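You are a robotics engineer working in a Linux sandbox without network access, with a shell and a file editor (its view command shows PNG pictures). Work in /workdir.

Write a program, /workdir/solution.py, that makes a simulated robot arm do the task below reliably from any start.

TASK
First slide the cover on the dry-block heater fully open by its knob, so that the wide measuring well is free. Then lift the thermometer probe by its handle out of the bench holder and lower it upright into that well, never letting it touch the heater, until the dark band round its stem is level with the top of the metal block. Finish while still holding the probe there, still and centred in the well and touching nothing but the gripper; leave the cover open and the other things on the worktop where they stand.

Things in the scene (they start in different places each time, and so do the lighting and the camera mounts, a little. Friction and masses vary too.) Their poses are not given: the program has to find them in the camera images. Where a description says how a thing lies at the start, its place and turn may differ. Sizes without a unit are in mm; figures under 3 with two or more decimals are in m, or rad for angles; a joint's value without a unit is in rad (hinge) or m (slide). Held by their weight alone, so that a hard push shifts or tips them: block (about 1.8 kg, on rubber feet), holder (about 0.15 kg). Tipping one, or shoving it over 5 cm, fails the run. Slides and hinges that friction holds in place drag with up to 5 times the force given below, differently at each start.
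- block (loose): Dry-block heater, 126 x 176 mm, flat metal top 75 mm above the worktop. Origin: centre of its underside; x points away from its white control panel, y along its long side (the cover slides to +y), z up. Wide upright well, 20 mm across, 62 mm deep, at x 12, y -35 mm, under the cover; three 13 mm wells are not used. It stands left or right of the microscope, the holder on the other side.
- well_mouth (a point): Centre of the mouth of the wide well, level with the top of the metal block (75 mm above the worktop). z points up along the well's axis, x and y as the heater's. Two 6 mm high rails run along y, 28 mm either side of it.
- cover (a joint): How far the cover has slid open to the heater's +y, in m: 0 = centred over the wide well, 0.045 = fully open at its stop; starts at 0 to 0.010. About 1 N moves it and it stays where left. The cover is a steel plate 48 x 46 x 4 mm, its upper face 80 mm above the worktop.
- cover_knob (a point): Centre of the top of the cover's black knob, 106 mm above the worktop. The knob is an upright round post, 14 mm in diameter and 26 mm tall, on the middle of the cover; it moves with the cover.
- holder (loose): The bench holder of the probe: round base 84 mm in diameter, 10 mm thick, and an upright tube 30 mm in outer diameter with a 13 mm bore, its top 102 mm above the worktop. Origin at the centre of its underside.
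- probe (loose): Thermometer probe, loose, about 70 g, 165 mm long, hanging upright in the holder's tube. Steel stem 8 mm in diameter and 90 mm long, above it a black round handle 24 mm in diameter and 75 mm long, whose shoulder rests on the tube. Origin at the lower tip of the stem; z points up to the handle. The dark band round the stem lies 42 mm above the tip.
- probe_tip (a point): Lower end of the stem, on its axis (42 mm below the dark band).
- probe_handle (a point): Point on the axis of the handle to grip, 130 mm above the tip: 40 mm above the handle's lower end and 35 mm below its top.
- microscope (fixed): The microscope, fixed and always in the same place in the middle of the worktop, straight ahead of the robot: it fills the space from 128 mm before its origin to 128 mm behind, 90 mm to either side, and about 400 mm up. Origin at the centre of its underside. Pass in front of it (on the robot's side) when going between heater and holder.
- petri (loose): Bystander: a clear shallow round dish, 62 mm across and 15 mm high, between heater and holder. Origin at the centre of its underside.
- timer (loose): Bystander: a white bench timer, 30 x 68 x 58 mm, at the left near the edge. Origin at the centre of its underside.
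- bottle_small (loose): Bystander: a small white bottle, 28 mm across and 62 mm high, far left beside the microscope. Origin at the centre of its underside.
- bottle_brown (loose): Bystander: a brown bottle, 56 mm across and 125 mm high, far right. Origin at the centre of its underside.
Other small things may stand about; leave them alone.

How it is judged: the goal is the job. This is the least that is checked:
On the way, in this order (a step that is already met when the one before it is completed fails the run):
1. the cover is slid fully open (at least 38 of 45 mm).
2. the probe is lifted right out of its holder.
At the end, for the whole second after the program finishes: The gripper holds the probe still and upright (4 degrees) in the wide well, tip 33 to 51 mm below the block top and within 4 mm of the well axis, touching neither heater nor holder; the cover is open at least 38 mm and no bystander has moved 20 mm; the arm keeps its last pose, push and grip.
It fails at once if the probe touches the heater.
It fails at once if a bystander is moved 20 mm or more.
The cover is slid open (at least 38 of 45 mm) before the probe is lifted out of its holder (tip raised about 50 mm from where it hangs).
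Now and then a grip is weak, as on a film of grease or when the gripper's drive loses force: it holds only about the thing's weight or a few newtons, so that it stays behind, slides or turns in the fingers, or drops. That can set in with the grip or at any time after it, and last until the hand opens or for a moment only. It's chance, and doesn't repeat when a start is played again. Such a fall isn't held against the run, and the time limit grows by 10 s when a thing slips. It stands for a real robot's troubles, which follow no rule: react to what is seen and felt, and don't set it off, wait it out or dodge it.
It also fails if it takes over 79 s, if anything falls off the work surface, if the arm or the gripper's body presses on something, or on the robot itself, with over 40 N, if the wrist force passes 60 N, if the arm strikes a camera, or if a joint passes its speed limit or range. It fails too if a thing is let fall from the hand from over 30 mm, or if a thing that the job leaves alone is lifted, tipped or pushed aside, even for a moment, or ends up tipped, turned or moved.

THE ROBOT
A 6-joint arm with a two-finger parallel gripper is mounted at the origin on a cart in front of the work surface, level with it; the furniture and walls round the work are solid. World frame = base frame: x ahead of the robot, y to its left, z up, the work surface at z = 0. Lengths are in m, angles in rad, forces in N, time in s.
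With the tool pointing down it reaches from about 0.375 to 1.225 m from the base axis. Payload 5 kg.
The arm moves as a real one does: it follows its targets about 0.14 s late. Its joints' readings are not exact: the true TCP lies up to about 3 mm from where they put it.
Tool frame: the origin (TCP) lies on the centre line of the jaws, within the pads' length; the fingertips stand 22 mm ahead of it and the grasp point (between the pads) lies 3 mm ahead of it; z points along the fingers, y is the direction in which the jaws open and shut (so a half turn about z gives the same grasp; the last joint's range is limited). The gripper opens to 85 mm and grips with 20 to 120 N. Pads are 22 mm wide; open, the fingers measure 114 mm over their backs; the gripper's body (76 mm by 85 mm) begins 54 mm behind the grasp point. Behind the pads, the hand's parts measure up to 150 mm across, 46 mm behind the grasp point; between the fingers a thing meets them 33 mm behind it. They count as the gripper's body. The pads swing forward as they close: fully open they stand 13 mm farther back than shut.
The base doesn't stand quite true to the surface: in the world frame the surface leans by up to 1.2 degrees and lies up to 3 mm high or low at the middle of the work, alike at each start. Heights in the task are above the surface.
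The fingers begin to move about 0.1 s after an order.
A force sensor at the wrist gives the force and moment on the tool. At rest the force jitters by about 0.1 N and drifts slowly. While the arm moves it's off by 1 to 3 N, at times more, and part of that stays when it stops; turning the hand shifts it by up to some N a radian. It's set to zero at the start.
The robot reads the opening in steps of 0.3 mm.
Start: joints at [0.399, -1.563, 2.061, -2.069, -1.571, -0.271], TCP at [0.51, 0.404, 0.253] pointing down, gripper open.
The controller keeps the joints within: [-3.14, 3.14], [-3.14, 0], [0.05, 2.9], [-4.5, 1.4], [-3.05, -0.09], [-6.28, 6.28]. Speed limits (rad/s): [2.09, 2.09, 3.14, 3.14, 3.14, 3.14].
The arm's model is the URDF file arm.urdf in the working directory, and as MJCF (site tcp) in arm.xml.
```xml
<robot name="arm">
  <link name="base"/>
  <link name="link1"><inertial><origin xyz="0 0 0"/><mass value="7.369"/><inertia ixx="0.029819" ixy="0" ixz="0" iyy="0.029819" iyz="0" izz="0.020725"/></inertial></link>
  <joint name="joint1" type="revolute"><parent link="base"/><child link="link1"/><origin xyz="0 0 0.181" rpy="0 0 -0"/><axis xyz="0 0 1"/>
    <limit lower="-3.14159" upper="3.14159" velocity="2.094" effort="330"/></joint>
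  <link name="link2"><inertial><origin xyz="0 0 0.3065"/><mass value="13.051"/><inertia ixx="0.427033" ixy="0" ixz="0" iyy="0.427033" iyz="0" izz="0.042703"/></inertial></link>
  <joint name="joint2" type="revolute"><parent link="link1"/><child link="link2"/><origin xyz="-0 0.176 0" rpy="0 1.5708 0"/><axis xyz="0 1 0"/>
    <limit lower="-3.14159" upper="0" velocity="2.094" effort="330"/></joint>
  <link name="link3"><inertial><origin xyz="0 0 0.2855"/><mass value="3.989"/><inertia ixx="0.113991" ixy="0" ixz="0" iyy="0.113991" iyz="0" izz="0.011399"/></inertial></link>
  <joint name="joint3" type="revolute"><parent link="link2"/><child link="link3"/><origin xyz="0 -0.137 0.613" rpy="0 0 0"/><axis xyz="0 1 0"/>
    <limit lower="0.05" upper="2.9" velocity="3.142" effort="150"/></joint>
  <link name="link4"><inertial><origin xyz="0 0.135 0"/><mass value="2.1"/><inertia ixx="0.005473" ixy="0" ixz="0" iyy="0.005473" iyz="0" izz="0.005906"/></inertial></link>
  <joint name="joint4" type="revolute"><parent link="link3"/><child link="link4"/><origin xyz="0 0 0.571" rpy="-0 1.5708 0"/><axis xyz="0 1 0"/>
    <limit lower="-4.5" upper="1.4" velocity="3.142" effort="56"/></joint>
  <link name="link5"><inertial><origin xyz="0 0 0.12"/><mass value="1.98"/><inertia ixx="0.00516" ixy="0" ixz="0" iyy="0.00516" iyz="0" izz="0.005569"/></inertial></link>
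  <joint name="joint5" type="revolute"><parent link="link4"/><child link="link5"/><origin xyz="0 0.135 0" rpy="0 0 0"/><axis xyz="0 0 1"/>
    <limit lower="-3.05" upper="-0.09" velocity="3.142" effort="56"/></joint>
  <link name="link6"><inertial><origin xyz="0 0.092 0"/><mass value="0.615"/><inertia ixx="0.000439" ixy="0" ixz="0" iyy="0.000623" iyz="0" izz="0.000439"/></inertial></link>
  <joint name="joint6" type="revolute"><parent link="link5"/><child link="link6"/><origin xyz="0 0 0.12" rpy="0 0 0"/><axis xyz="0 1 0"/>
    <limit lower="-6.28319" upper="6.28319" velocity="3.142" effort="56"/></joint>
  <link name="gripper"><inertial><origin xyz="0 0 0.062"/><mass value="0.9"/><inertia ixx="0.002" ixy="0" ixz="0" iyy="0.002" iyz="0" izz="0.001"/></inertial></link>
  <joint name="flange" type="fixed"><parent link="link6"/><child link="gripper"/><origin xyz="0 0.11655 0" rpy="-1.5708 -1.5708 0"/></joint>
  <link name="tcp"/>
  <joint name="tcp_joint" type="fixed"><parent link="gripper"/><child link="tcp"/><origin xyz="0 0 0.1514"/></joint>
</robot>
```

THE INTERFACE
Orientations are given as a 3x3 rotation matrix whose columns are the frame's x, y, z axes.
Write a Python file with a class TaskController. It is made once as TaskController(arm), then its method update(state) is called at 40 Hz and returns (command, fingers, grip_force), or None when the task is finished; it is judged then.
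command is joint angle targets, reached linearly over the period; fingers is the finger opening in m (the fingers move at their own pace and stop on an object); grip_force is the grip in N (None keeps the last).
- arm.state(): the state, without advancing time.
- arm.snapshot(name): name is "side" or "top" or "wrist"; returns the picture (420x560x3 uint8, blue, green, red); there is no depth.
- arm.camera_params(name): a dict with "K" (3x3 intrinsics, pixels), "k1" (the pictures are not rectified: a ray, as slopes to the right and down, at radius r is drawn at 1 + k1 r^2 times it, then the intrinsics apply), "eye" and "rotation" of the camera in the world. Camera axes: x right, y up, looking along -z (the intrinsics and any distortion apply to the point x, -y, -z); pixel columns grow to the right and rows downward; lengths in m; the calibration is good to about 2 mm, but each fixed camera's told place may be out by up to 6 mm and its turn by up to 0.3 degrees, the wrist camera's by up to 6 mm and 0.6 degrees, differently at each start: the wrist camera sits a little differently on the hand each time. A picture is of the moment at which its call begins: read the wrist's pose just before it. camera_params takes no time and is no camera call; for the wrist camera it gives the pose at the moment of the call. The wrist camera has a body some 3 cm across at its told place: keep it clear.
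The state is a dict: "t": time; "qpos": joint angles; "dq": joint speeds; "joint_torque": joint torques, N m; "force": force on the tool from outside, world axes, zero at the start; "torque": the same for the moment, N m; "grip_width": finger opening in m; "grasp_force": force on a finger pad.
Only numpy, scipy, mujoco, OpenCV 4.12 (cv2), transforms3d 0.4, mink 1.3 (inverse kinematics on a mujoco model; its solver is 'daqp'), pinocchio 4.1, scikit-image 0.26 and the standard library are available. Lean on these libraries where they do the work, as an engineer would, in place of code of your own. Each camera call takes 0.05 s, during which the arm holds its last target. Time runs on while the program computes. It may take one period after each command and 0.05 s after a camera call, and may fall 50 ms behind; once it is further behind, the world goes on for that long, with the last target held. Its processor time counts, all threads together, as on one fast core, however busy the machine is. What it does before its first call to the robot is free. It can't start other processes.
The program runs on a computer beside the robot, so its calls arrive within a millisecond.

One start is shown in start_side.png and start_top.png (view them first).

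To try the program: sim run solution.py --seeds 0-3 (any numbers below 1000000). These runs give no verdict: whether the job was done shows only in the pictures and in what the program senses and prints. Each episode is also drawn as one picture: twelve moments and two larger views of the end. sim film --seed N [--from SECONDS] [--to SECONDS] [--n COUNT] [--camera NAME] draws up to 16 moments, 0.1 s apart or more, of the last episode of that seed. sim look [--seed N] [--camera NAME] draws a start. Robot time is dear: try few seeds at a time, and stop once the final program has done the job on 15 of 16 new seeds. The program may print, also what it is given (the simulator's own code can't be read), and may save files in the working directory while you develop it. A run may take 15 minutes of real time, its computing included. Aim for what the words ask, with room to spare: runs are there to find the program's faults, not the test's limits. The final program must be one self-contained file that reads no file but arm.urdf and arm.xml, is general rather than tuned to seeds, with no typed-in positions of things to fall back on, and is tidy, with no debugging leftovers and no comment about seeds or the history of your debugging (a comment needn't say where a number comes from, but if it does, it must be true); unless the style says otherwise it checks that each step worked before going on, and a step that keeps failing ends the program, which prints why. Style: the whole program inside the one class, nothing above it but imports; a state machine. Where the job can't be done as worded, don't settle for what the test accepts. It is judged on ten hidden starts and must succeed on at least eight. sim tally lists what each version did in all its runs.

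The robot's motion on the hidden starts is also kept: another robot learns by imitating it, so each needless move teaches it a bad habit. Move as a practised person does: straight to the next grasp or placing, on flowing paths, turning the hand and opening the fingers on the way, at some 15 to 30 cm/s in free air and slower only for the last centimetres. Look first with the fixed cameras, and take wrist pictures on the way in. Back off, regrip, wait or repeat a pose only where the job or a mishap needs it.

View /workdir/start_side.png

View /workdir/start_top.png

```bash
cd /workdir; ls -la; cat arm.xml; sim --help; sim run --help; sim look --help; sim film --help; nproc
```

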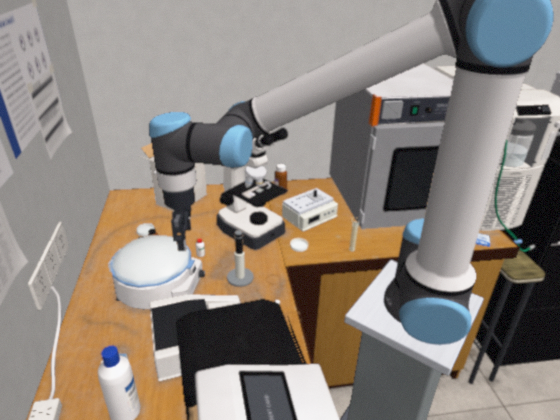

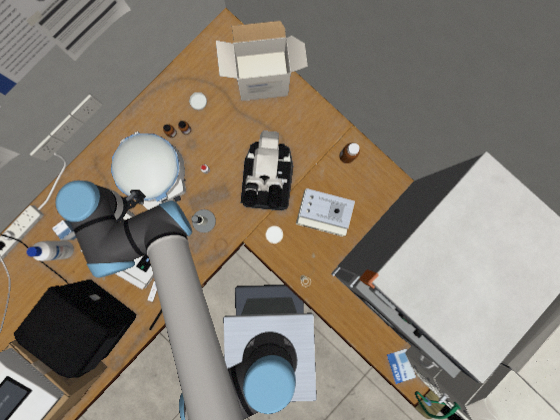

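```text
total 760
drwxr-xr-x  3 agent agent   4096 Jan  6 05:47 .
drwxr-xr-x 23 root  root    4096 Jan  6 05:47 ..
-rw-r--r--  1 agent agent   2861 Jan  1  1970 arm.urdf
-rw-r--r--  1 agent agent   1916 Jan  1  1970 arm.xml
drwxr-xr-x  2 agent agent   4096 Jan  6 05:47 pics
-rw-r--r--  1 agent agent 369157 Jan  1  1970 start_side.png
-rw-r--r--  1 agent agent 384437 Jan  1  1970 start_top.png
<mujoco model="arm">
  <compiler angle="radian" eulerseq="XYZ"/>
  <worldbody>
    <body name="link1" pos="0 0 0.181" euler="0 0 -0">
      <joint name="joint1" axis="0 0 1" range="-3.14159 3.14159" armature="7.38"/>
      <inertial pos="0 0 0" mass="7.369" fullinertia="0.029819 0.029819 0.020725 0 0 0"/>
      <body name="link2" pos="-0 0.176 0" euler="0 1.5708 0">
        <joint name="joint2" axis="0 1 0" range="-3.14159 0" armature="7.38"/>
        <inertial pos="0 0 0.3065" mass="13.051" fullinertia="0.427033 0.427033 0.042703 0 0 0"/>
        <body name="link3" pos="0 -0.137 0.613" euler="0 0 0">
          <joint name="joint3" axis="0 1 0" range="0.05 2.9" armature="2.77"/>
          <inertial pos="0 0 0.2855" mass="3.989" fullinertia="0.113991 0.113991 0.011399 0 0 0"/>
          <body name="link4" pos="0 0 0.571" euler="-0 1.5708 0">
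            <joint name="joint4" axis="0 1 0" range="-4.5 1.4" armature="0.847"/>
            <inertial pos="0 0.135 0" mass="2.1" fullinertia="0.005473 0.005473 0.005906 0 0 0"/>
            <body name="link5" pos="0 0.135 0" euler="0 0 0">
              <joint name="joint5" axis="0 0 1" range="-3.05 -0.09" armature="0.839"/>
              <inertial pos="0 0 0.12" mass="1.98" fullinertia="0.00516 0.00516 0.005569 0 0 0"/>
              <body name="link6" pos="0 0 0.12" euler="0 0 0">
                <joint name="joint6" axis="0 1 0" range="-6.28319 6.28319" armature="0.833"/>
                <inertial pos="0 0.092 0" mass="0.615" fullinertia="0.000439 0.000623 0.000439 0 0 0"/>
                <body name="gripper" pos="0 0.11655 0" euler="-1.5708 -1.5708 0">
                  <inertial pos="0 0 0.062" mass="0.9" diaginertia="0.002 0.002 0.001"/>
                  <site name="tcp" pos="0 0 0.1514"/>
                </body>
              </body>
            </body>
          </body>
        </body>
      </body>
    </body>
  </worldbody>
</mujoco>usage: sim [-h] {run,look,film,tally} ...

positional arguments:
  {run,look,film,tally}

options:
  -h, --help            show this help message and exit
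usage: sim run [-h] [--seeds SEEDS] [--film] program

positional arguments:
  program

options:
  -h, --help     show this help message and exit
  --seeds SEEDS
  --film
usage: sim look [-h] [--seed SEED] [--camera CAMERA]

options:
  -h, --help       show this help message and exit
  --seed SEED
  --camera CAMERA
usage: sim film [-h] [--seed SEED] [--from START] [--to STOP] [--n N]
                [--camera CAMERA]

options:
  -h, --help       show this help message and exit
  --seed SEED
  --from START
  --to STOP
  --n N
  --camera CAMERA
4
```

```bash
cd /workdir; mkdir -p dev data; cat > dev/grab.py <<'E'
import numpy as np, cv2, pickle, time, os
class TaskController:
    def __init__(s, arm):
        s.arm=arm
    def update(s, st):
        d={'st':st}
        for n in ['top','side','wrist']:
            d[n]=(s.arm.camera_params(n), s.arm.snapshot(n))
            print(n,d[n][0])
        print(st)
        k=int(abs(d['top'][0]['eye'][0])*1e7)%100000
        print('id',k)
        pickle.dump(d,open(f'/workdir/data/start_{k}.pkl','wb'))
        return None
E
time sim run dev/grab.py --seeds 0-1; ls data pics; sim look --seed 2 --camera top; sim look --seed 2 --camera wrist; sim look --seed 3; sim tally
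```

```text
seed 0: ran (1.45 s)
  peaks (forces smoothed over 0.04 s; joint_speed as a share of its limit): {'wrist_N': 0.03, 'joint_speed': 0.0}
  printed:
    top {'K': array([[394.11613815,   0.        , 275.36137528],
           [  0.        , 394.11613815, 208.96310298],
           [  0.        ,   0.        ,   1.        ]]), 'k1': -0.005864984833128778, 'eye': array([ 0.4465023 , -0.00878817,  1.42029235]), 'rotation': array([[ 2.69061505e-03,  9.98562474e-01, -5.35326566e-02],
           [-9.99996163e-01,  2.65146061e-03, -8.02419673e-04],
           [-6.59326444e-04,  5.35346101e-02,  9.98565777e-01]])}
    side {'K': array([[429.10167574,   0.        , 280.85952747],
           [  0.        , 429.10167574, 207.9603481 ],
           [  0.        ,   0.        ,   1.        ]]), 'k1': 0.03450730159430565, 'eye': array([-0.20437341,  1.00042178,  0.91853723]), 'rotation': array([[-0.8304165 ,  0.29996125, -0.46950153],
           [-0.55711737, -0.45516782,  0.6945808 ],
           [-0.00535466,  0.83835882,  0.54509249]])}
    wrist {'K': array([[338.08329664,   0.        , 280.35097719],
           [  0.        , 338.08329664, 209.40856835],
           [  0.        ,   0.        ,   1.        ]]), 'k1': -0.0035808717701299804, 'eye': array([0.58457954, 0.43835764, 0.37397653]), 'rotation': array([[ 6.20939307e-01,  7.44517688e-01,  2.45209683e-01],
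           [-7.83858323e-01,  5.89491005e-01,  1.95106339e-01],
           [ 7.11218061e-04, -3.13358846e-01,  9.49634523e-01]])}
    {'t': 0.0, 'qpos': array([ 0.39899717, -1.5633013 ,  2.06120514, -2.06879901, -1.57080085,
           -0.27100733]), 'dq': array([ 5.33920874e-04, -5.47204494e-05, -5.05016925e-04, -5.05260216e-04,
            5.10801037e-04, -2.88844340e-04]), 'joint_torque': array([-5.74791946e-01, -4.17173214e+01, -4.16326123e+01, -4.13424057e+00,
           -2.35669093e-02,  1.62803997e-03]), 'force': array([0., 0., 0.]), 'torque': array([-4.41592719e-05, -6.21335064e-04,  3.75852042e-04]), 'grasp_force': 0.0, 'grip_width': 0.08544900000000001}
    id 65022
seed 1: ran (1.45 s)
  peaks (forces smoothed over 0.04 s; joint_speed as a share of its limit): {'wrist_N': 0.03, 'joint_speed': 0.0}
  printed:
    top {'K': array([[394.11613815,   0.        , 275.36137528],
           [  0.        , 394.11613815, 208.96310298],
           [  0.        ,   0.        ,   1.        ]]), 'k1': -0.005864984833128778, 'eye': array([ 0.44622897, -0.01946905,  1.41578824]), 'rotation': array([[-0.0192537 ,  0.99939546, -0.0289483 ],
           [-0.99980736, -0.01913504,  0.00437052],
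           [ 0.00381395,  0.02902687,  0.99957136]])}
    side {'K': array([[429.10167574,   0.        , 280.85952747],
           [  0.        , 429.10167574, 207.9603481 ],
           [  0.        ,   0.        ,   1.        ]]), 'k1': 0.03450730159430565, 'eye': array([-0.18653623,  1.00536344,  0.94155522]), 'rotation': array([[-0.83890733,  0.30572147, -0.45029865],
           [-0.54427157, -0.46860656,  0.69582782],
           [ 0.0017166 ,  0.82881981,  0.55951298]])}
    wrist {'K': array([[338.08329664,   0.        , 280.35097719],
           [  0.        , 338.08329664, 209.40856835],
           [  0.        ,   0.        ,   1.        ]]), 'k1': -0.0035808717701299804, 'eye': array([0.58457955, 0.43835764, 0.37397675]), 'rotation': array([[ 6.20939307e-01,  7.44517688e-01,  2.45209683e-01],
           [-7.83858323e-01,  5.89491005e-01,  1.95106339e-01],
           [ 7.11218061e-04, -3.13358846e-01,  9.49634523e-01]])}
    {'t': 0.0, 'qpos': array([ 0.39900061, -1.56329814,  2.06120035, -2.06880244, -1.57079987,
           -0.27099823]), 'dq': array([-2.34588660e-06,  3.23310216e-04, -3.90640470e-04, -2.14784972e-04,
            2.00306404e-03,  3.87801159e-04]), 'joint_torque': array([-5.73886797e-01, -4.17227949e+01, -4.16305465e+01, -4.13362070e+00,
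           -1.89544688e-02,  3.84540876e-03]), 'force': array([0., 0., 0.]), 'torque': array([0.00720163, 0.00480081, 0.00271365]), 'grasp_force': 0.0, 'grip_width': 0.08544900000000001}
    id 62289
2 run
data:
start_62289.pkl
start_65022.pkl

pics:
picture: /workdir/pics/look_1.png
picture: /workdir/pics/look_2.png
picture: /workdir/pics/look_3.png
version 1, dev/grab.py: 2 runs, on seeds 0-1; peak wrist force 0 N, highest fall 0 mm, largest shift of a thing to be left alone 0 mm
The program as it stands hasn't run.

real	0m15.389s
user	0m0.059s
sys	0m0.033s
```

View /workdir/pics/look_1.png

View /workdir/pics/look_2.png

View /workdir/pics/look_3.png

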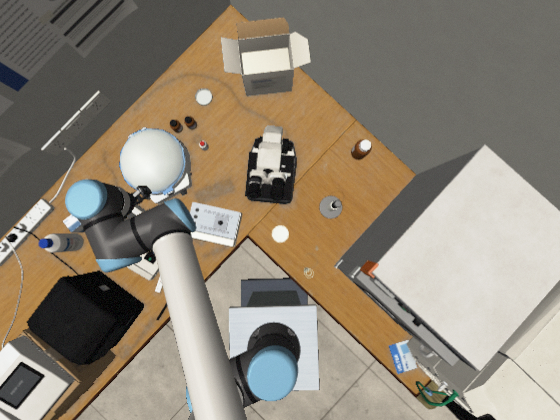

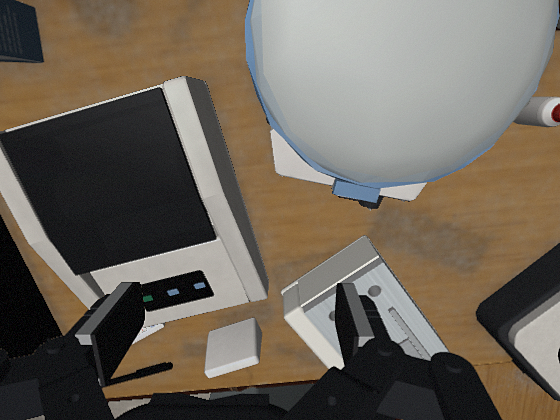

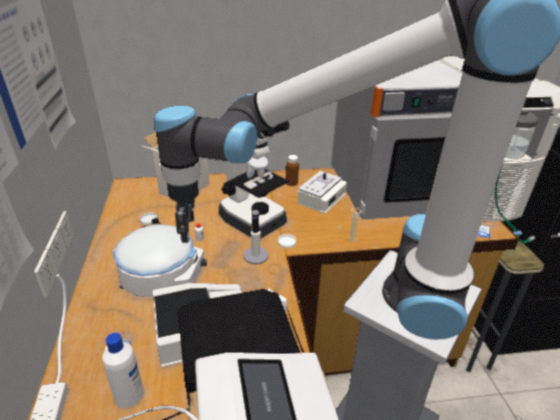

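```bash
cd /workdir; rm data/*; cat > dev/grab.py <<'E'
import numpy as np, cv2, pickle, time, os
class TaskController:
    def __init__(s, arm):
        s.arm=arm
    def update(s, st):
        d={'st':st}
        for n in ['top','side','wrist']:
            d[n]=(s.arm.camera_params(n), s.arm.snapshot(n))
        k=int(abs(d['top'][0]['eye'][0])*1e7)%100000
        print('id',k)
        pickle.dump(d,open(f'/workdir/data/start_{k}.pkl','wb'))
        return None
E
sim run dev/grab.py --seeds 0-19 > data/log.txt; python3 - <<'E'
import re,os
t=open('/workdir/data/log.txt').read()
for s,k in re.findall(r'seed (\d+):.*?id (\d+)',t,re.S):
    os.rename(f'/workdir/data/start_{k}.pkl',f'/workdir/data/s{s}.pkl'); print(s,k,end='; ')
E
cat > dev/u.py <<'E'
import numpy as np, cv2, pickle
def proj(c,P):
    p=(np.asarray(P,float)-c['eye'])@c['rotation']
    x=p[...,0]/-p[...,2]; y=p[...,1]/p[...,2]
    f=1+c['k1']*(x*x+y*y);K=c['K']
    return np.stack([K[0,0]*x*f+K[0,2],K[1,1]*y*f+K[1,2]],-1)
def ortho(c,im,z,x0,x1,y0,y1,res):
    xs=np.arange(x1,x0,-res);ys=np.arange(y1,y0,-res)
    X,Y=np.meshgrid(xs,ys,indexing='ij')
    uv=proj(c,np.stack([X,Y,X*0+z],-1)).astype(np.float32)
    return cv2.remap(im,uv[...,0],uv[...,1],cv2.INTER_CUBIC)
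def load(s): return pickle.load(open(f'/workdir/data/s{s}.pkl','rb'))
def tile(L,n):
    while len(L)%n: L.append(L[0]*0)
    return np.vstack([np.hstack(L[i:i+n]) for i in range(0,len(L),n)])
E
cd dev; python3 - <<'E'
from u import *
L=[];M=[]
for s in range(20):
    d=load(s); o=ortho(*d['top'],0.075,0.3,0.75,-0.4,0.4,0.002); cv2.putText(o,str(s),(5,20),0,0.7,(0,0,255),2);L.append(o)
    o=cv2.resize(d['side'][1][160:310,180:380],None,fx=2,fy=2,interpolation=cv2.INTER_CUBIC);M.append(o)
cv2.imwrite('../pics/a.png',tile(L,4));cv2.imwrite('../pics/b.png',tile(M,4))
E
```

View /workdir/pics/a.png

View /workdir/pics/b.png

```text
0 65022; 1 62289; 2 28200; 3 80133; 4 80748; 5 18109; 6 96688; 7 69032; 8 19576; 9 86194; 10 57854; 11 37346; 12 82946; 13 76415; 14 25631; 15 65685; 16 93688; 17 34567; 18 76021; 19 81502;
```

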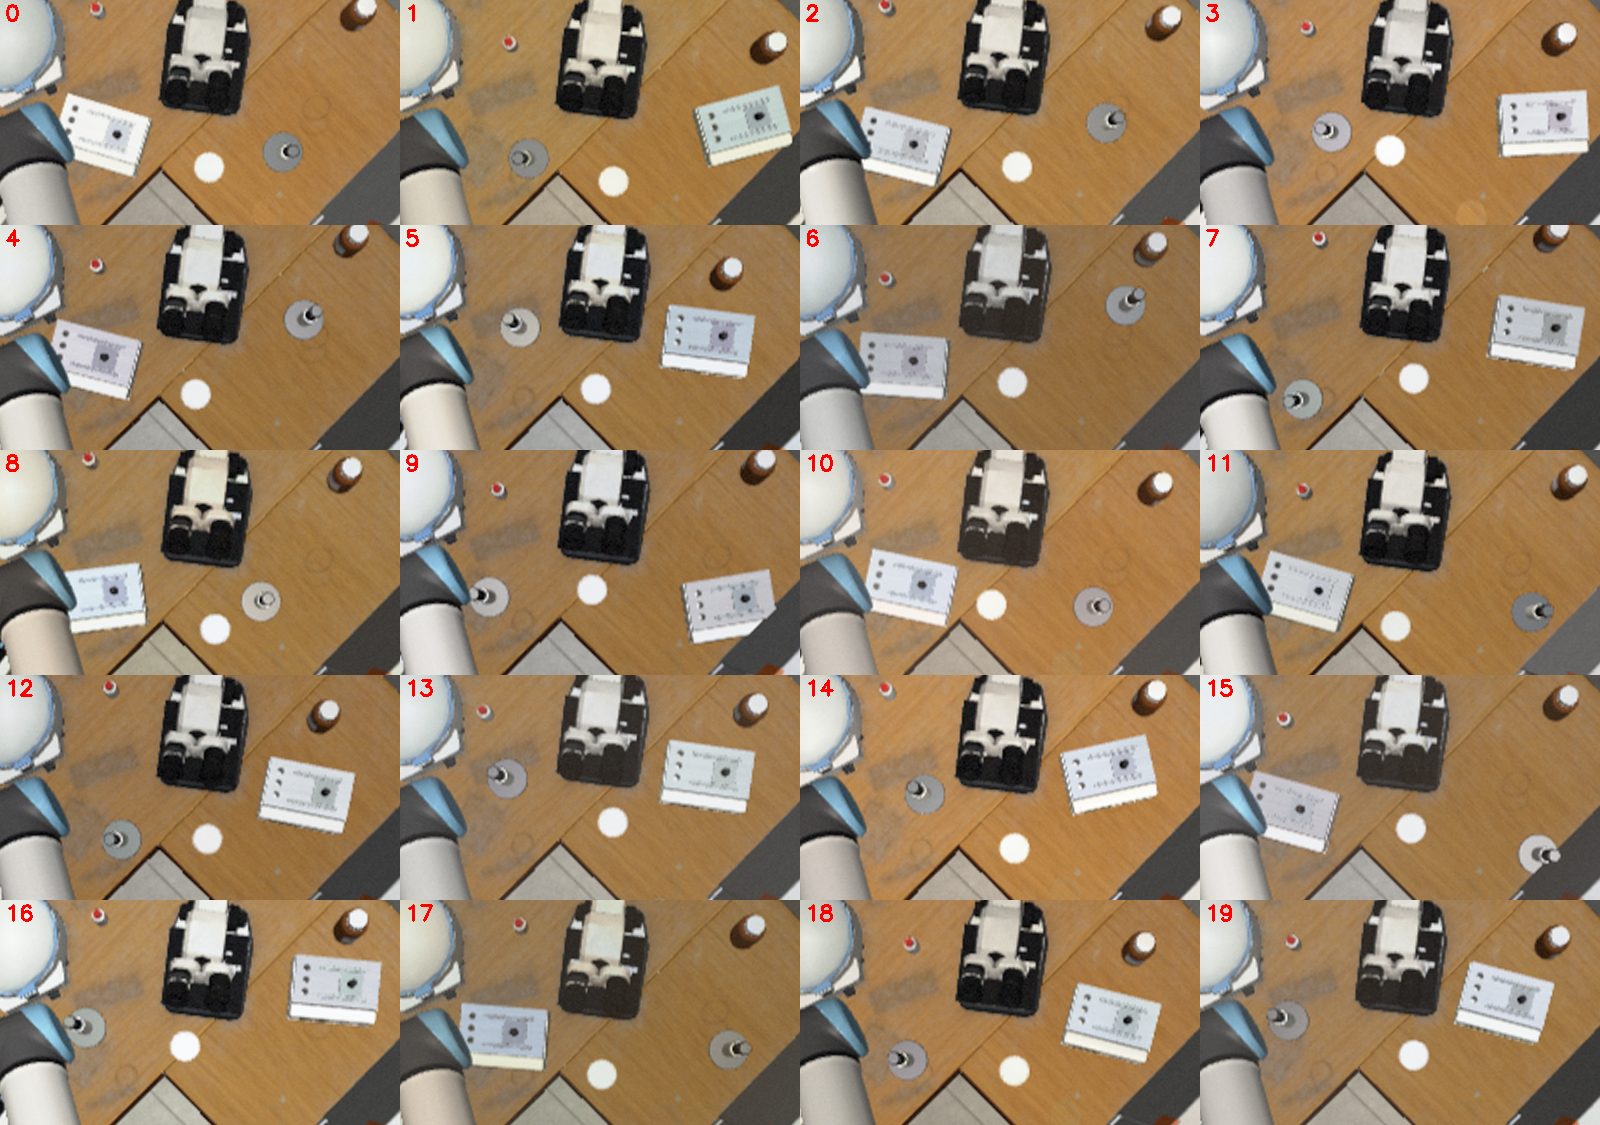

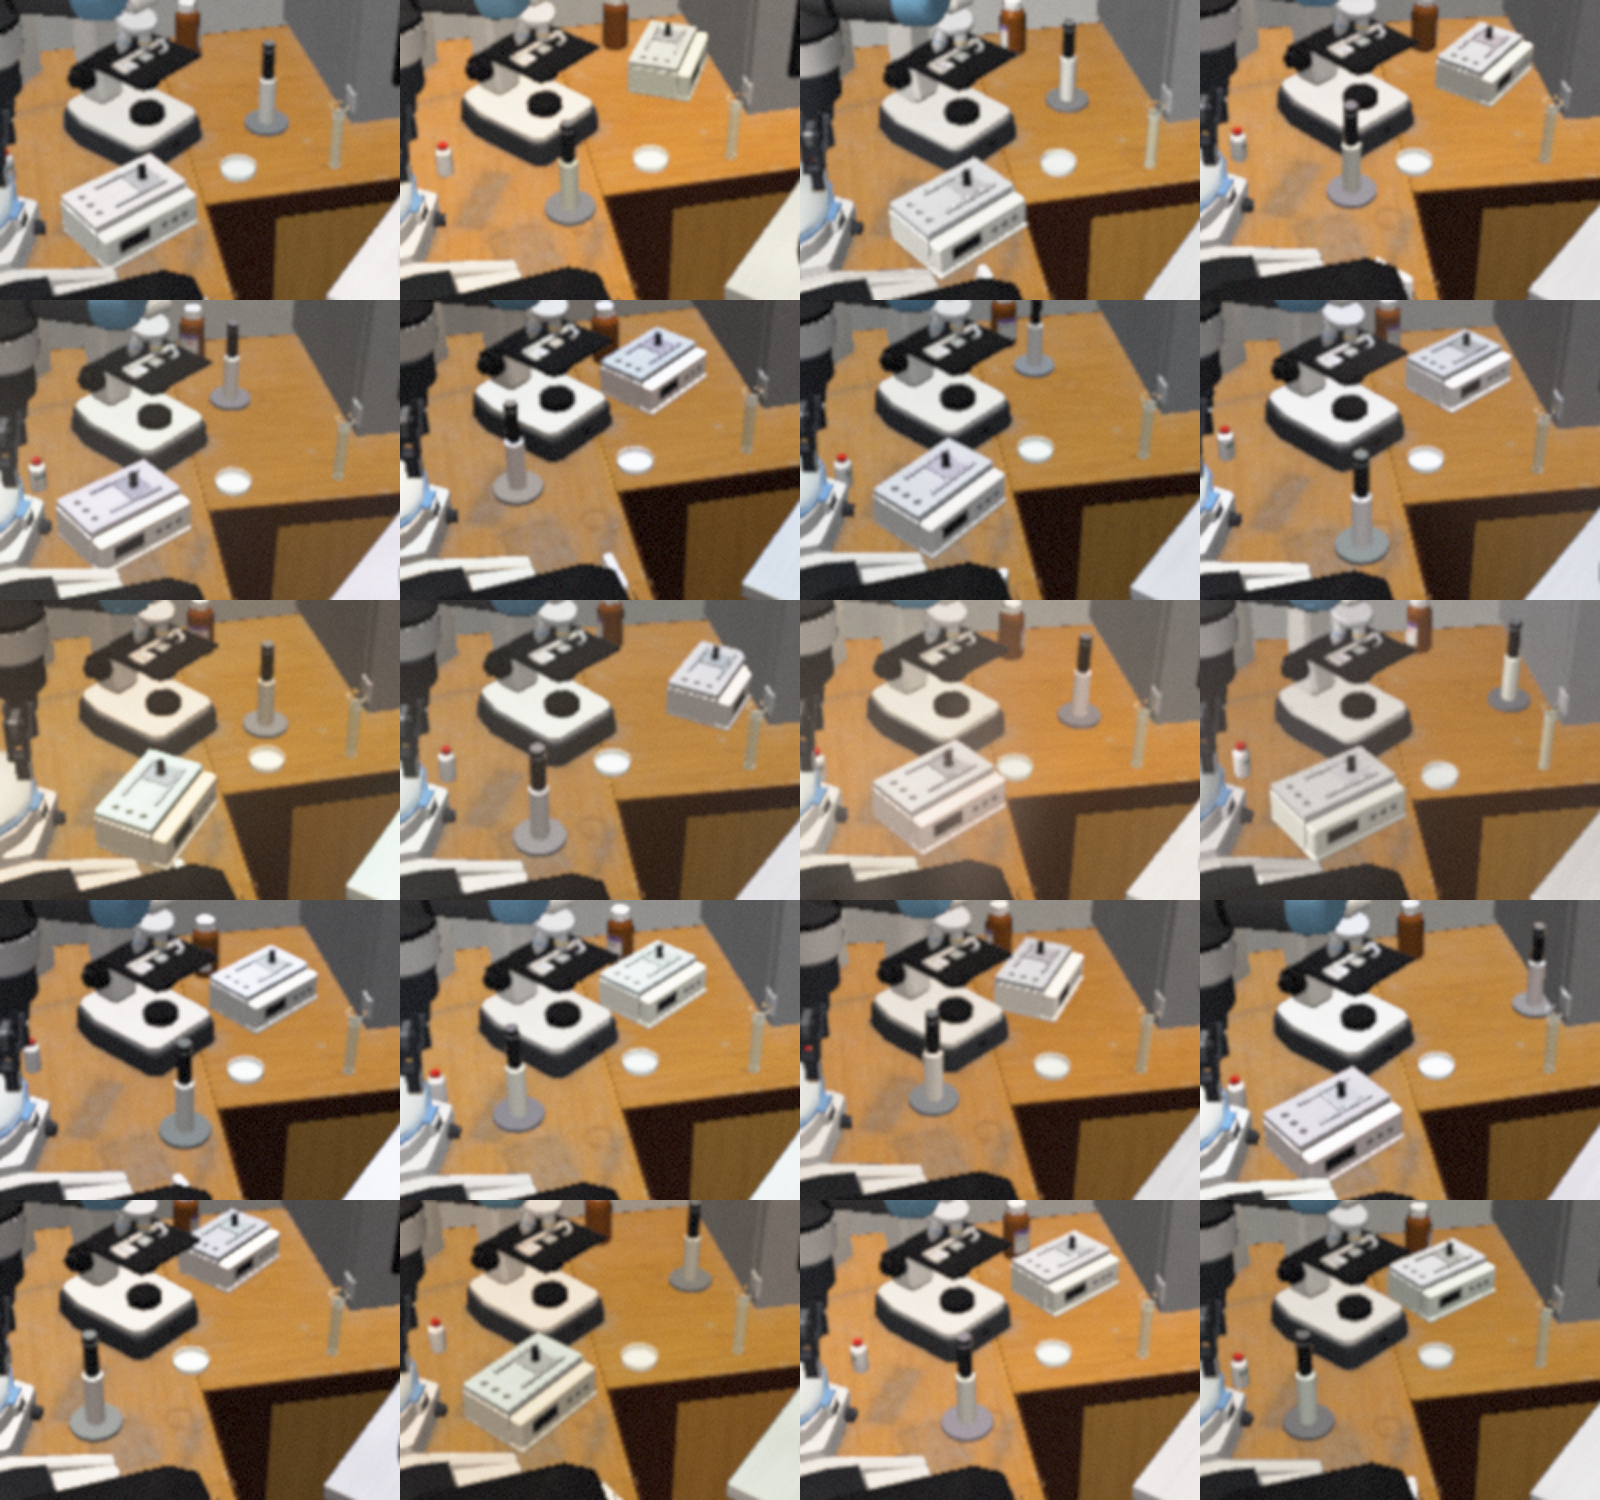

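```bash
cd /workdir/dev; python3 - <<'E'
from u import *
d=load(9)
def z(im,x0,x1,y0,y1,k):
    o=cv2.resize(im[y0:y1,x0:x1],None,fx=k,fy=k,interpolation=cv2.INTER_CUBIC)
    for x in range((x0//20+1)*20,x1,20): cv2.line(o,(int((x-x0+.5)*k),0),(int((x-x0+.5)*k),8),(0,0,255)); cv2.putText(o,str(x),(int((x-x0)*k)-10,20),0,0.4,(0,0,255))
    for y in range((y0//20+1)*20,y1,20): cv2.line(o,(0,int((y-y0+.5)*k)),(8,int((y-y0+.5)*k)),(0,0,255)); cv2.putText(o,str(y),(10,int((y-y0)*k)+5),0,0.4,(0,0,255))
    return o
cv2.imwrite('../pics/a.png',z(d['top'][1],220,560,100,400,4))
cv2.imwrite('../pics/b.png',z(d['side'][1],180,520,40,320,4))
E
```

View /workdir/pics/a.png

View /workdir/pics/b.png

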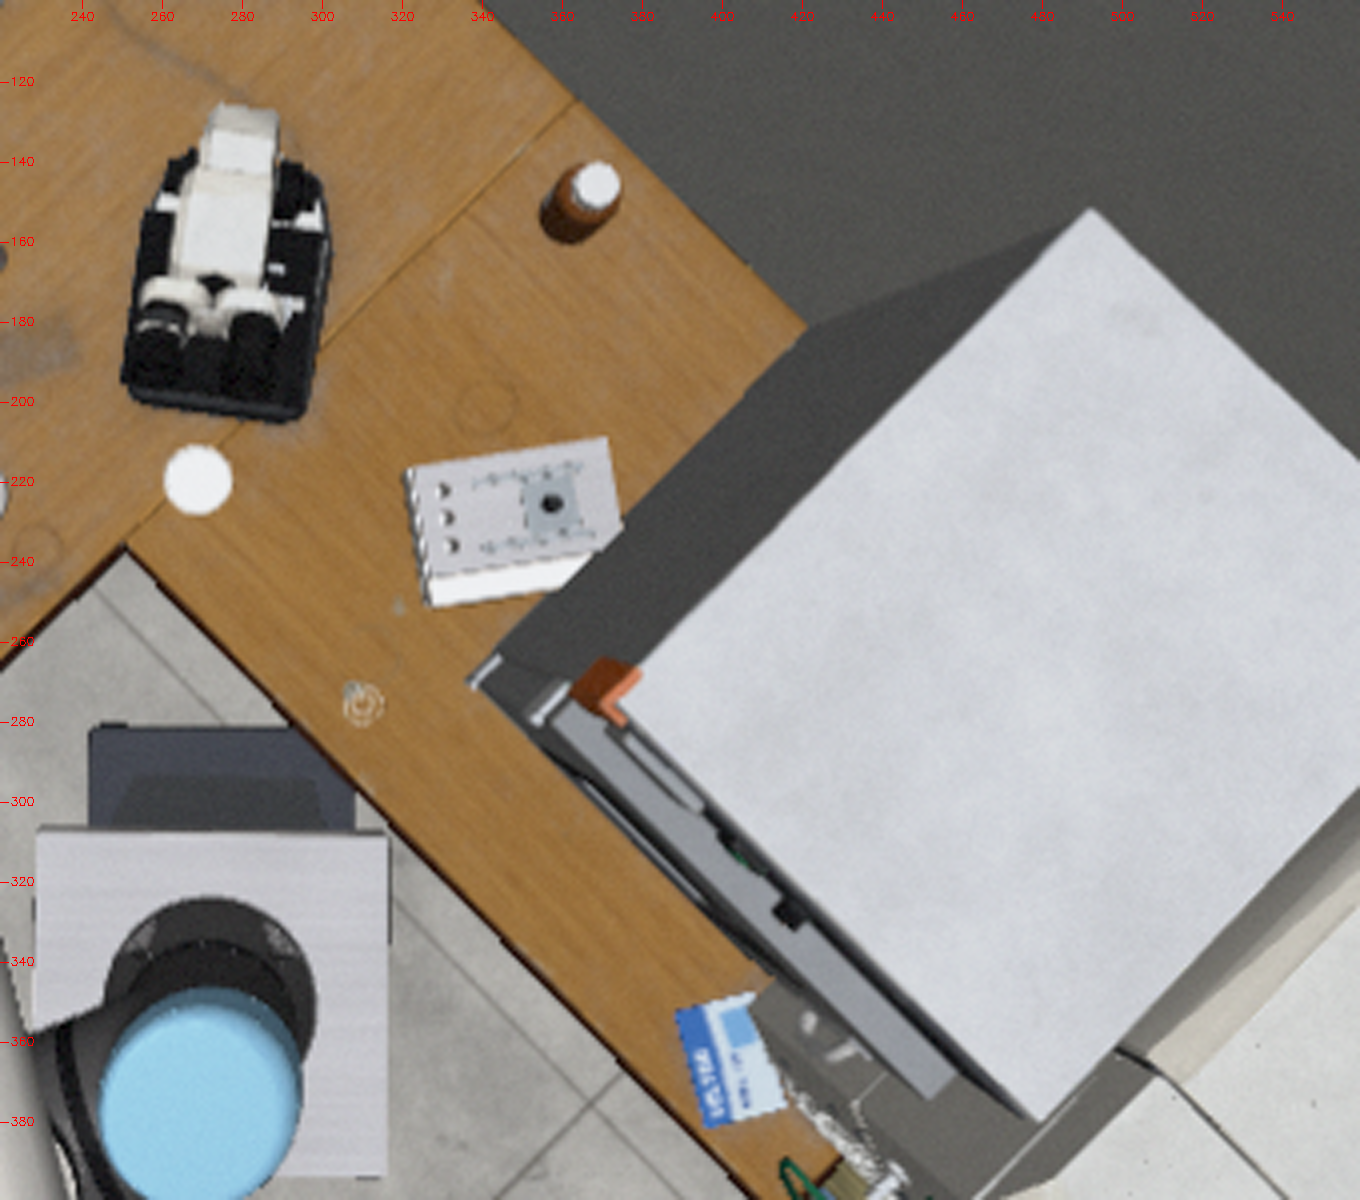

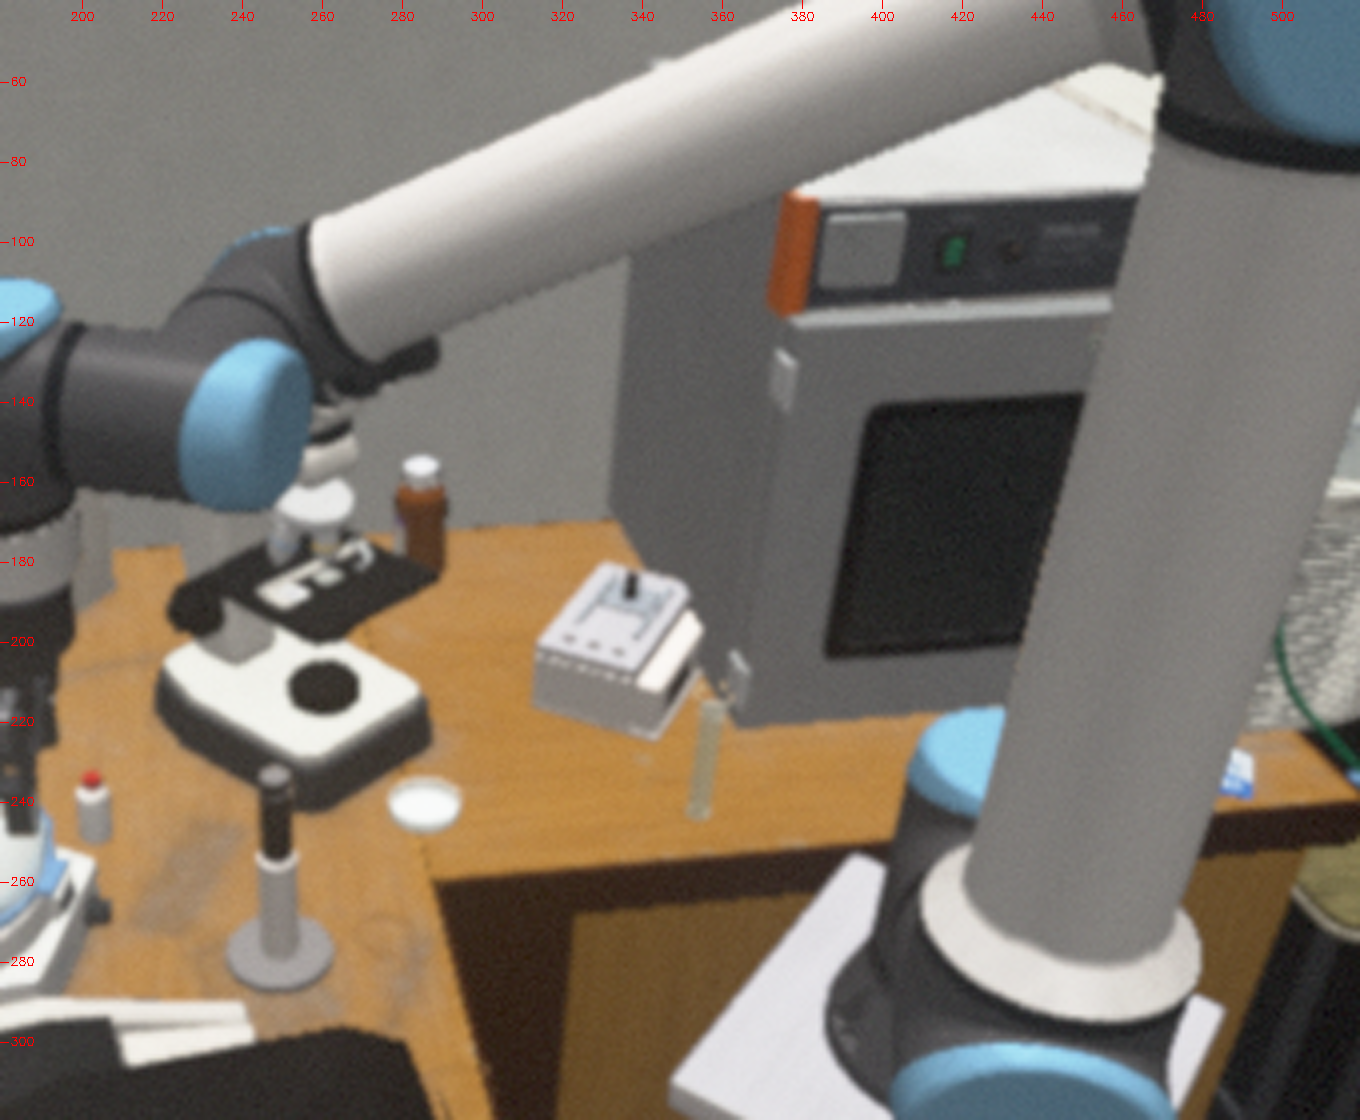

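```bash
cd /workdir/dev; cat >> u.py <<'E'
def ray(c,uv):
    K=c['K'];x=(uv[0]-K[0,2])/K[0,0];y=(uv[1]-K[1,2])/K[1,1];a,b=x,y
    for _ in range(5):
        f=1+c['k1']*(a*a+b*b);a=x/f;b=y/f
    d=c['rotation']@np.array([a,-b,-1]);return d/np.linalg.norm(d)
def plane(c,uv,z):
    d=ray(c,uv);return c['eye']+d*(z-c['eye'][2])/d[2]
def tri(*obs):
    A=0;b=0
    for c,uv in obs:
        d=ray(c,uv);M=np.eye(3)-np.outer(d,d);A=A+M;b=b+M@c['eye']
    return np.linalg.solve(A,b)
E
python3 - <<'E'
from u import *
np.set_printoptions(precision=3,suppress=True)
d=load(9);T=d['top'][0];S=d['side'][0]
t=lambda x,y:(T,(220+x/4-.5,100+y/4-.5)); s=lambda x,y:(S,(180+x/4-.5,40+y/4-.5))
print('oven top corner',tri(t(603,703),s(790,195)))
print('oven base corner',plane(*s(738,728),0),plane(*t(470,685),0))
print('oven base far',plane(*s(620,520),0),plane(*t(807,325),0))
h=tri(t(603,703),s(790,195))[2];print('top far',plane(*t(1090,208),h))
print('cyl top',tri(t(365,705),s(712,703)),plane(*s(698,815),0))
print('eyepiece R',tri(t(255,380),s(432,350)))
print('mic base',plane(*t(125,395),0.02),plane(*t(305,420),0.02),plane(*t(330,180),0.02))
print('knob',tri(t(553,503),s(632,575)))
print('bottle',tri(t(597,185),s(422,465)))
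import mujoco
m=mujoco.MjModel.from_xml_path('../arm.xml');D=mujoco.MjData(m);D.qpos[:]=d['st']['qpos'];mujoco.mj_forward(m,D)
R=D.site_xmat[0].reshape(3,3);p=D.site_xpos[0];print(R,p);W=d['wrist'][0]
print(R.T@(W['eye']-p));print(R.T@W['rotation']);print(D.xpos)
E
```

```text
oven top corner [ 0.329 -0.236  0.499]
oven base corner [ 0.309 -0.249 -0.   ] [ 0.291 -0.23   0.   ]
oven base far [ 0.596 -0.523  0.   ] [ 0.622 -0.538  0.   ]
top far [ 0.624 -0.531  0.499]
cyl top [ 0.284 -0.126  0.107] [ 0.277 -0.112  0.   ]
eyepiece R [ 0.523 -0.033  0.388]
mic base [0.55  0.086 0.02 ] [ 0.529 -0.078  0.02 ] [ 0.749 -0.099  0.02 ]
knob [ 0.454 -0.287  0.092]
bottle [ 0.726 -0.323  0.106]
[[ 0.784  0.621  0.   ]
 [ 0.621 -0.784  0.   ]
 [ 0.     0.    -1.   ]] [0.509 0.404 0.253]
[ 0.08   0.019 -0.121]
[[-0.     0.95   0.313]
 [ 1.     0.    -0.001]
 [-0.001  0.313 -0.95 ]]
[[ 0.     0.     0.   ]
 [ 0.     0.     0.181]
 [-0.068  0.162  0.181]
 [-0.011  0.038  0.794]
 [ 0.451  0.233  0.521]
 [ 0.399  0.357  0.521]
 [ 0.509  0.404  0.521]
 [ 0.509  0.404  0.405]]
```

```bash
cd /workdir/dev; cat > clr.py <<'E'
import numpy as np
def frame(tilt,az,s=1):
    b=np.array([np.cos(az),np.sin(az),0]); z=-(np.sin(tilt)*b+[0,0,np.cos(tilt)])
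    x=s*(np.cos(tilt)*b-[0,0,np.sin(tilt)]); return np.c_[x,np.cross(z,x),z]
def spheres(p,R):
    z=R[:,2];W=p-0.268*z
    q1=np.arctan2(W[1],W[0])-np.arcsin(0.174/np.hypot(*W[:2]))
    u=np.array([np.cos(q1),np.sin(q1),0]);v=np.array([-u[1],u[0],0])
    a=np.cross(z,v);a/=np.linalg.norm(a)
    J5=W-0.12*a;J4=J5-0.135*v
    r=J4@u;h=J4[2]-0.181;L=np.hypot(r,h)
    q3=np.arccos((L*L-.613**2-.571**2)/(2*.613*.571))
    e=np.arctan2(h,r)+np.arccos((L*L+.613**2-.571**2)/(2*L*.613))
    E=.613*(np.cos(e)*u+[0,0,np.sin(e)])+[0,0,.181]+.039*v
    S=[]
    def cap(A,B,r,n): S.extend([(*(A+(B-A)*t),r) for t in np.linspace(0,1,n)])
    cap(J4,E,.046,12);cap(J4-.03*v,J5,.046,5);cap(J5-.03*a,W,.046,5);cap(W-.02*z,W+.19*z,.046,6)
    for l,r in [((.08,.019,-.121),.022),((0,.055,-.05),.02),((0,-.055,-.05),.02),((0,.03,0),.015),((0,-.03,0),.015)]: S.append((*(p+R@l),r))
    return np.array(S),q3
def box(S,c,yaw,half,top):
    d=S[:,:2]-c;co,si=np.cos(yaw),np.sin(yaw)
    q=np.c_[abs(d@[co,si])-half[0],abs(d@[-si,co])-half[1],S[:,2]-top]
    return (np.linalg.norm(np.maximum(q,0),axis=1)+np.minimum(q.max(1),0)-S[:,3]).min()
a=-np.pi/4;oc=np.array([.305,-.215])+.22*np.array([np.cos(a),np.sin(a)])+.2*np.array([np.sin(a),-np.cos(a)])
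def clear(p,R):
    S,q3=spheres(p,R)
    return box(S,oc,a,(.22,.2),.5),box(S,np.array([.645,0]),0,(.135,.095),.41),q3
if __name__=='__main__':
  print(oc)
  for p in [(.454,-.29,.1),(.52,-.32,.1),(.53,-.245,.1),(.55,-.32,.1),(.454,-.29,.17),(.45,-.22,.1),(.53,-.245,.17),(.52,-.32,.17),(.39,-.29,.15),(.6,-.27,.15),(.57,-.21,.15),(.45,-.13,.15),(.48,.16,.1),(.55,.17,.15),(.4,.2,.15)]:
    print(p)
    for t in [0,15,25,35,45,55]:
        best=max(((min(clear(np.array(p),frame(np.radians(t),np.radians(az),-1))[:2]),az) for az in range(-180,180,5)))
        print('   t%d: %.3f az %d q3 %.2f'%(t,*best,clear(np.array(p),frame(np.radians(t),np.radians(best[1]),-1))[2]),end='')
    print()
E
python3 clr.py
```

```text
[ 0.31914214 -0.51198485]
(0.454, -0.29, 0.1)
   t0: -0.071 az 175 q3 2.40   t15: -0.017 az 115 q3 2.52   t25: -0.002 az 100 q3 2.55   t35: 0.005 az 95 q3 2.58   t45: 0.013 az 95 q3 2.61   t55: 0.017 az 15 q3 2.05
(0.52, -0.32, 0.1)
   t0: -0.126 az 175 q3 2.27   t15: -0.071 az 45 q3 2.24   t25: -0.034 az 45 q3 2.22   t35: -0.000 az 35 q3 2.13   t45: 0.025 az 25 q3 2.03   t55: 0.039 az 20 q3 1.93
(0.53, -0.245, 0.1)
   t0: -0.079 az 175 q3 2.32   t15: -0.022 az 45 q3 2.27   t25: 0.001 az 10 q3 2.12   t35: 0.026 az 150 q3 2.63   t45: 0.048 az 145 q3 2.68   t55: 0.053 az 0 q3 1.85
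(0.55, -0.32, 0.1)
   t0: -0.110 az 175 q3 2.22   t15: -0.053 az 45 q3 2.19   t25: -0.016 az 45 q3 2.16   t35: 0.017 az 30 q3 2.05   t45: 0.036 az 20 q3 1.94   t55: 0.048 az 15 q3 1.84
(0.454, -0.29, 0.17)
   t0: -0.071 az 175 q3 2.33   t15: -0.017 az 115 q3 2.46   t25: -0.002 az 100 q3 2.50   t35: 0.005 az 95 q3 2.54   t45: 0.013 az 95 q3 2.58   t55: 0.017 az 15 q3 2.01
(0.45, -0.22, 0.1)
   t0: -0.029 az 175 q3 2.46   t15: 0.028 az 120 q3 2.58   t25: 0.038 az 105 q3 2.62   t35: 0.045 az 105 q3 2.66   t45: 0.045 az 105 q3 2.69   t55: 0.046 az 110 q3 2.72
(0.53, -0.245, 0.17)
   t0: -0.079 az 175 q3 2.26   t15: -0.022 az 45 q3 2.21   t25: 0.008 az 20 q3 2.10   t35: 0.026 az 10 q3 1.99   t45: 0.048 az 145 q3 2.65   t55: 0.060 az 0 q3 1.81
(0.52, -0.32, 0.17)
   t0: -0.108 az 175 q3 2.21   t15: -0.071 az 45 q3 2.18   t25: -0.034 az 45 q3 2.17   t35: -0.000 az 35 q3 2.09   t45: 0.026 az 25 q3 1.98   t55: 0.046 az 20 q3 1.89
(0.39, -0.29, 0.15)
   t0: -0.039 az -110 q3 2.44   t15: -0.054 az 25 q3 2.38   t25: -0.038 az 50 q3 2.44   t35: -0.017 az 60 q3 2.49   t45: -0.018 az 65 q3 2.52   t55: -0.016 az 30 q3 2.24
(0.6, -0.27, 0.15)
   t0: -0.052 az 175 q3 2.15   t15: 0.007 az 35 q3 2.07   t25: 0.031 az 10 q3 1.94   t35: 0.053 az 5 q3 1.84   t45: 0.068 az 0 q3 1.74   t55: 0.080 az 0 q3 1.66
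(0.57, -0.21, 0.15)
   t0: -0.035 az 175 q3 2.24   t15: 0.005 az -5 q3 2.10   t25: 0.025 az -10 q3 2.00   t35: 0.041 az -10 q3 1.90   t45: 0.051 az -15 q3 1.81   t55: 0.056 az -20 q3 1.73
(0.45, -0.13, 0.15)
   t0: 0.010 az 175 q3 2.47   t15: 0.040 az 170 q3 2.61   t25: 0.043 az 175 q3 2.70   t35: 0.043 az 175 q3 2.79   t45: 0.043 az 175 q3 2.89   t55: 0.043 az 175 q3 2.98
(0.48, 0.16, 0.1)
   t0: 0.026 az 90 q3 2.45   t15: 0.042 az 75 q3 2.38   t25: 0.046 az 85 q3 2.36   t35: 0.058 az 105 q3 2.43   t45: 0.063 az 115 q3 2.49   t55: 0.063 az 115 q3 2.48
(0.55, 0.17, 0.15)
   t0: 0.029 az -65 q3 2.29   t15: 0.014 az 150 q3 2.39   t25: 0.027 az 105 q3 2.29   t35: 0.047 az 115 q3 2.34   t45: 0.050 az 110 q3 2.31   t55: 0.057 az 85 q3 2.09
(0.4, 0.2, 0.15)
   t0: 0.106 az -10 q3 2.50   t15: 0.115 az 95 q3 2.46   t25: 0.124 az 105 q3 2.47   t35: 0.137 az 130 q3 2.58   t45: 0.139 az 135 q3 2.63   t55: 0.139 az 135 q3 2.65
```

```bash
cd /workdir/dev; python3 - <<'E'
from u import *
L=[];M=[]
for s in range(20):
    d=load(s); o=ortho(*d['top'],0.499,0.15,0.75,-0.7,0.1,0.002); cv2.putText(o,str(s),(5,20),0,0.7,(0,0,255),2)
    f=lambda x,y:(int((0.1-y)/.002),int((.75-x)/.002))
    cv2.line(o,f(.329,-.236),f(.624,-.531),(0,0,255));L.append(o)
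cv2.imwrite('../pics/a.png',tile(L,4))
E
```

View /workdir/pics/a.png

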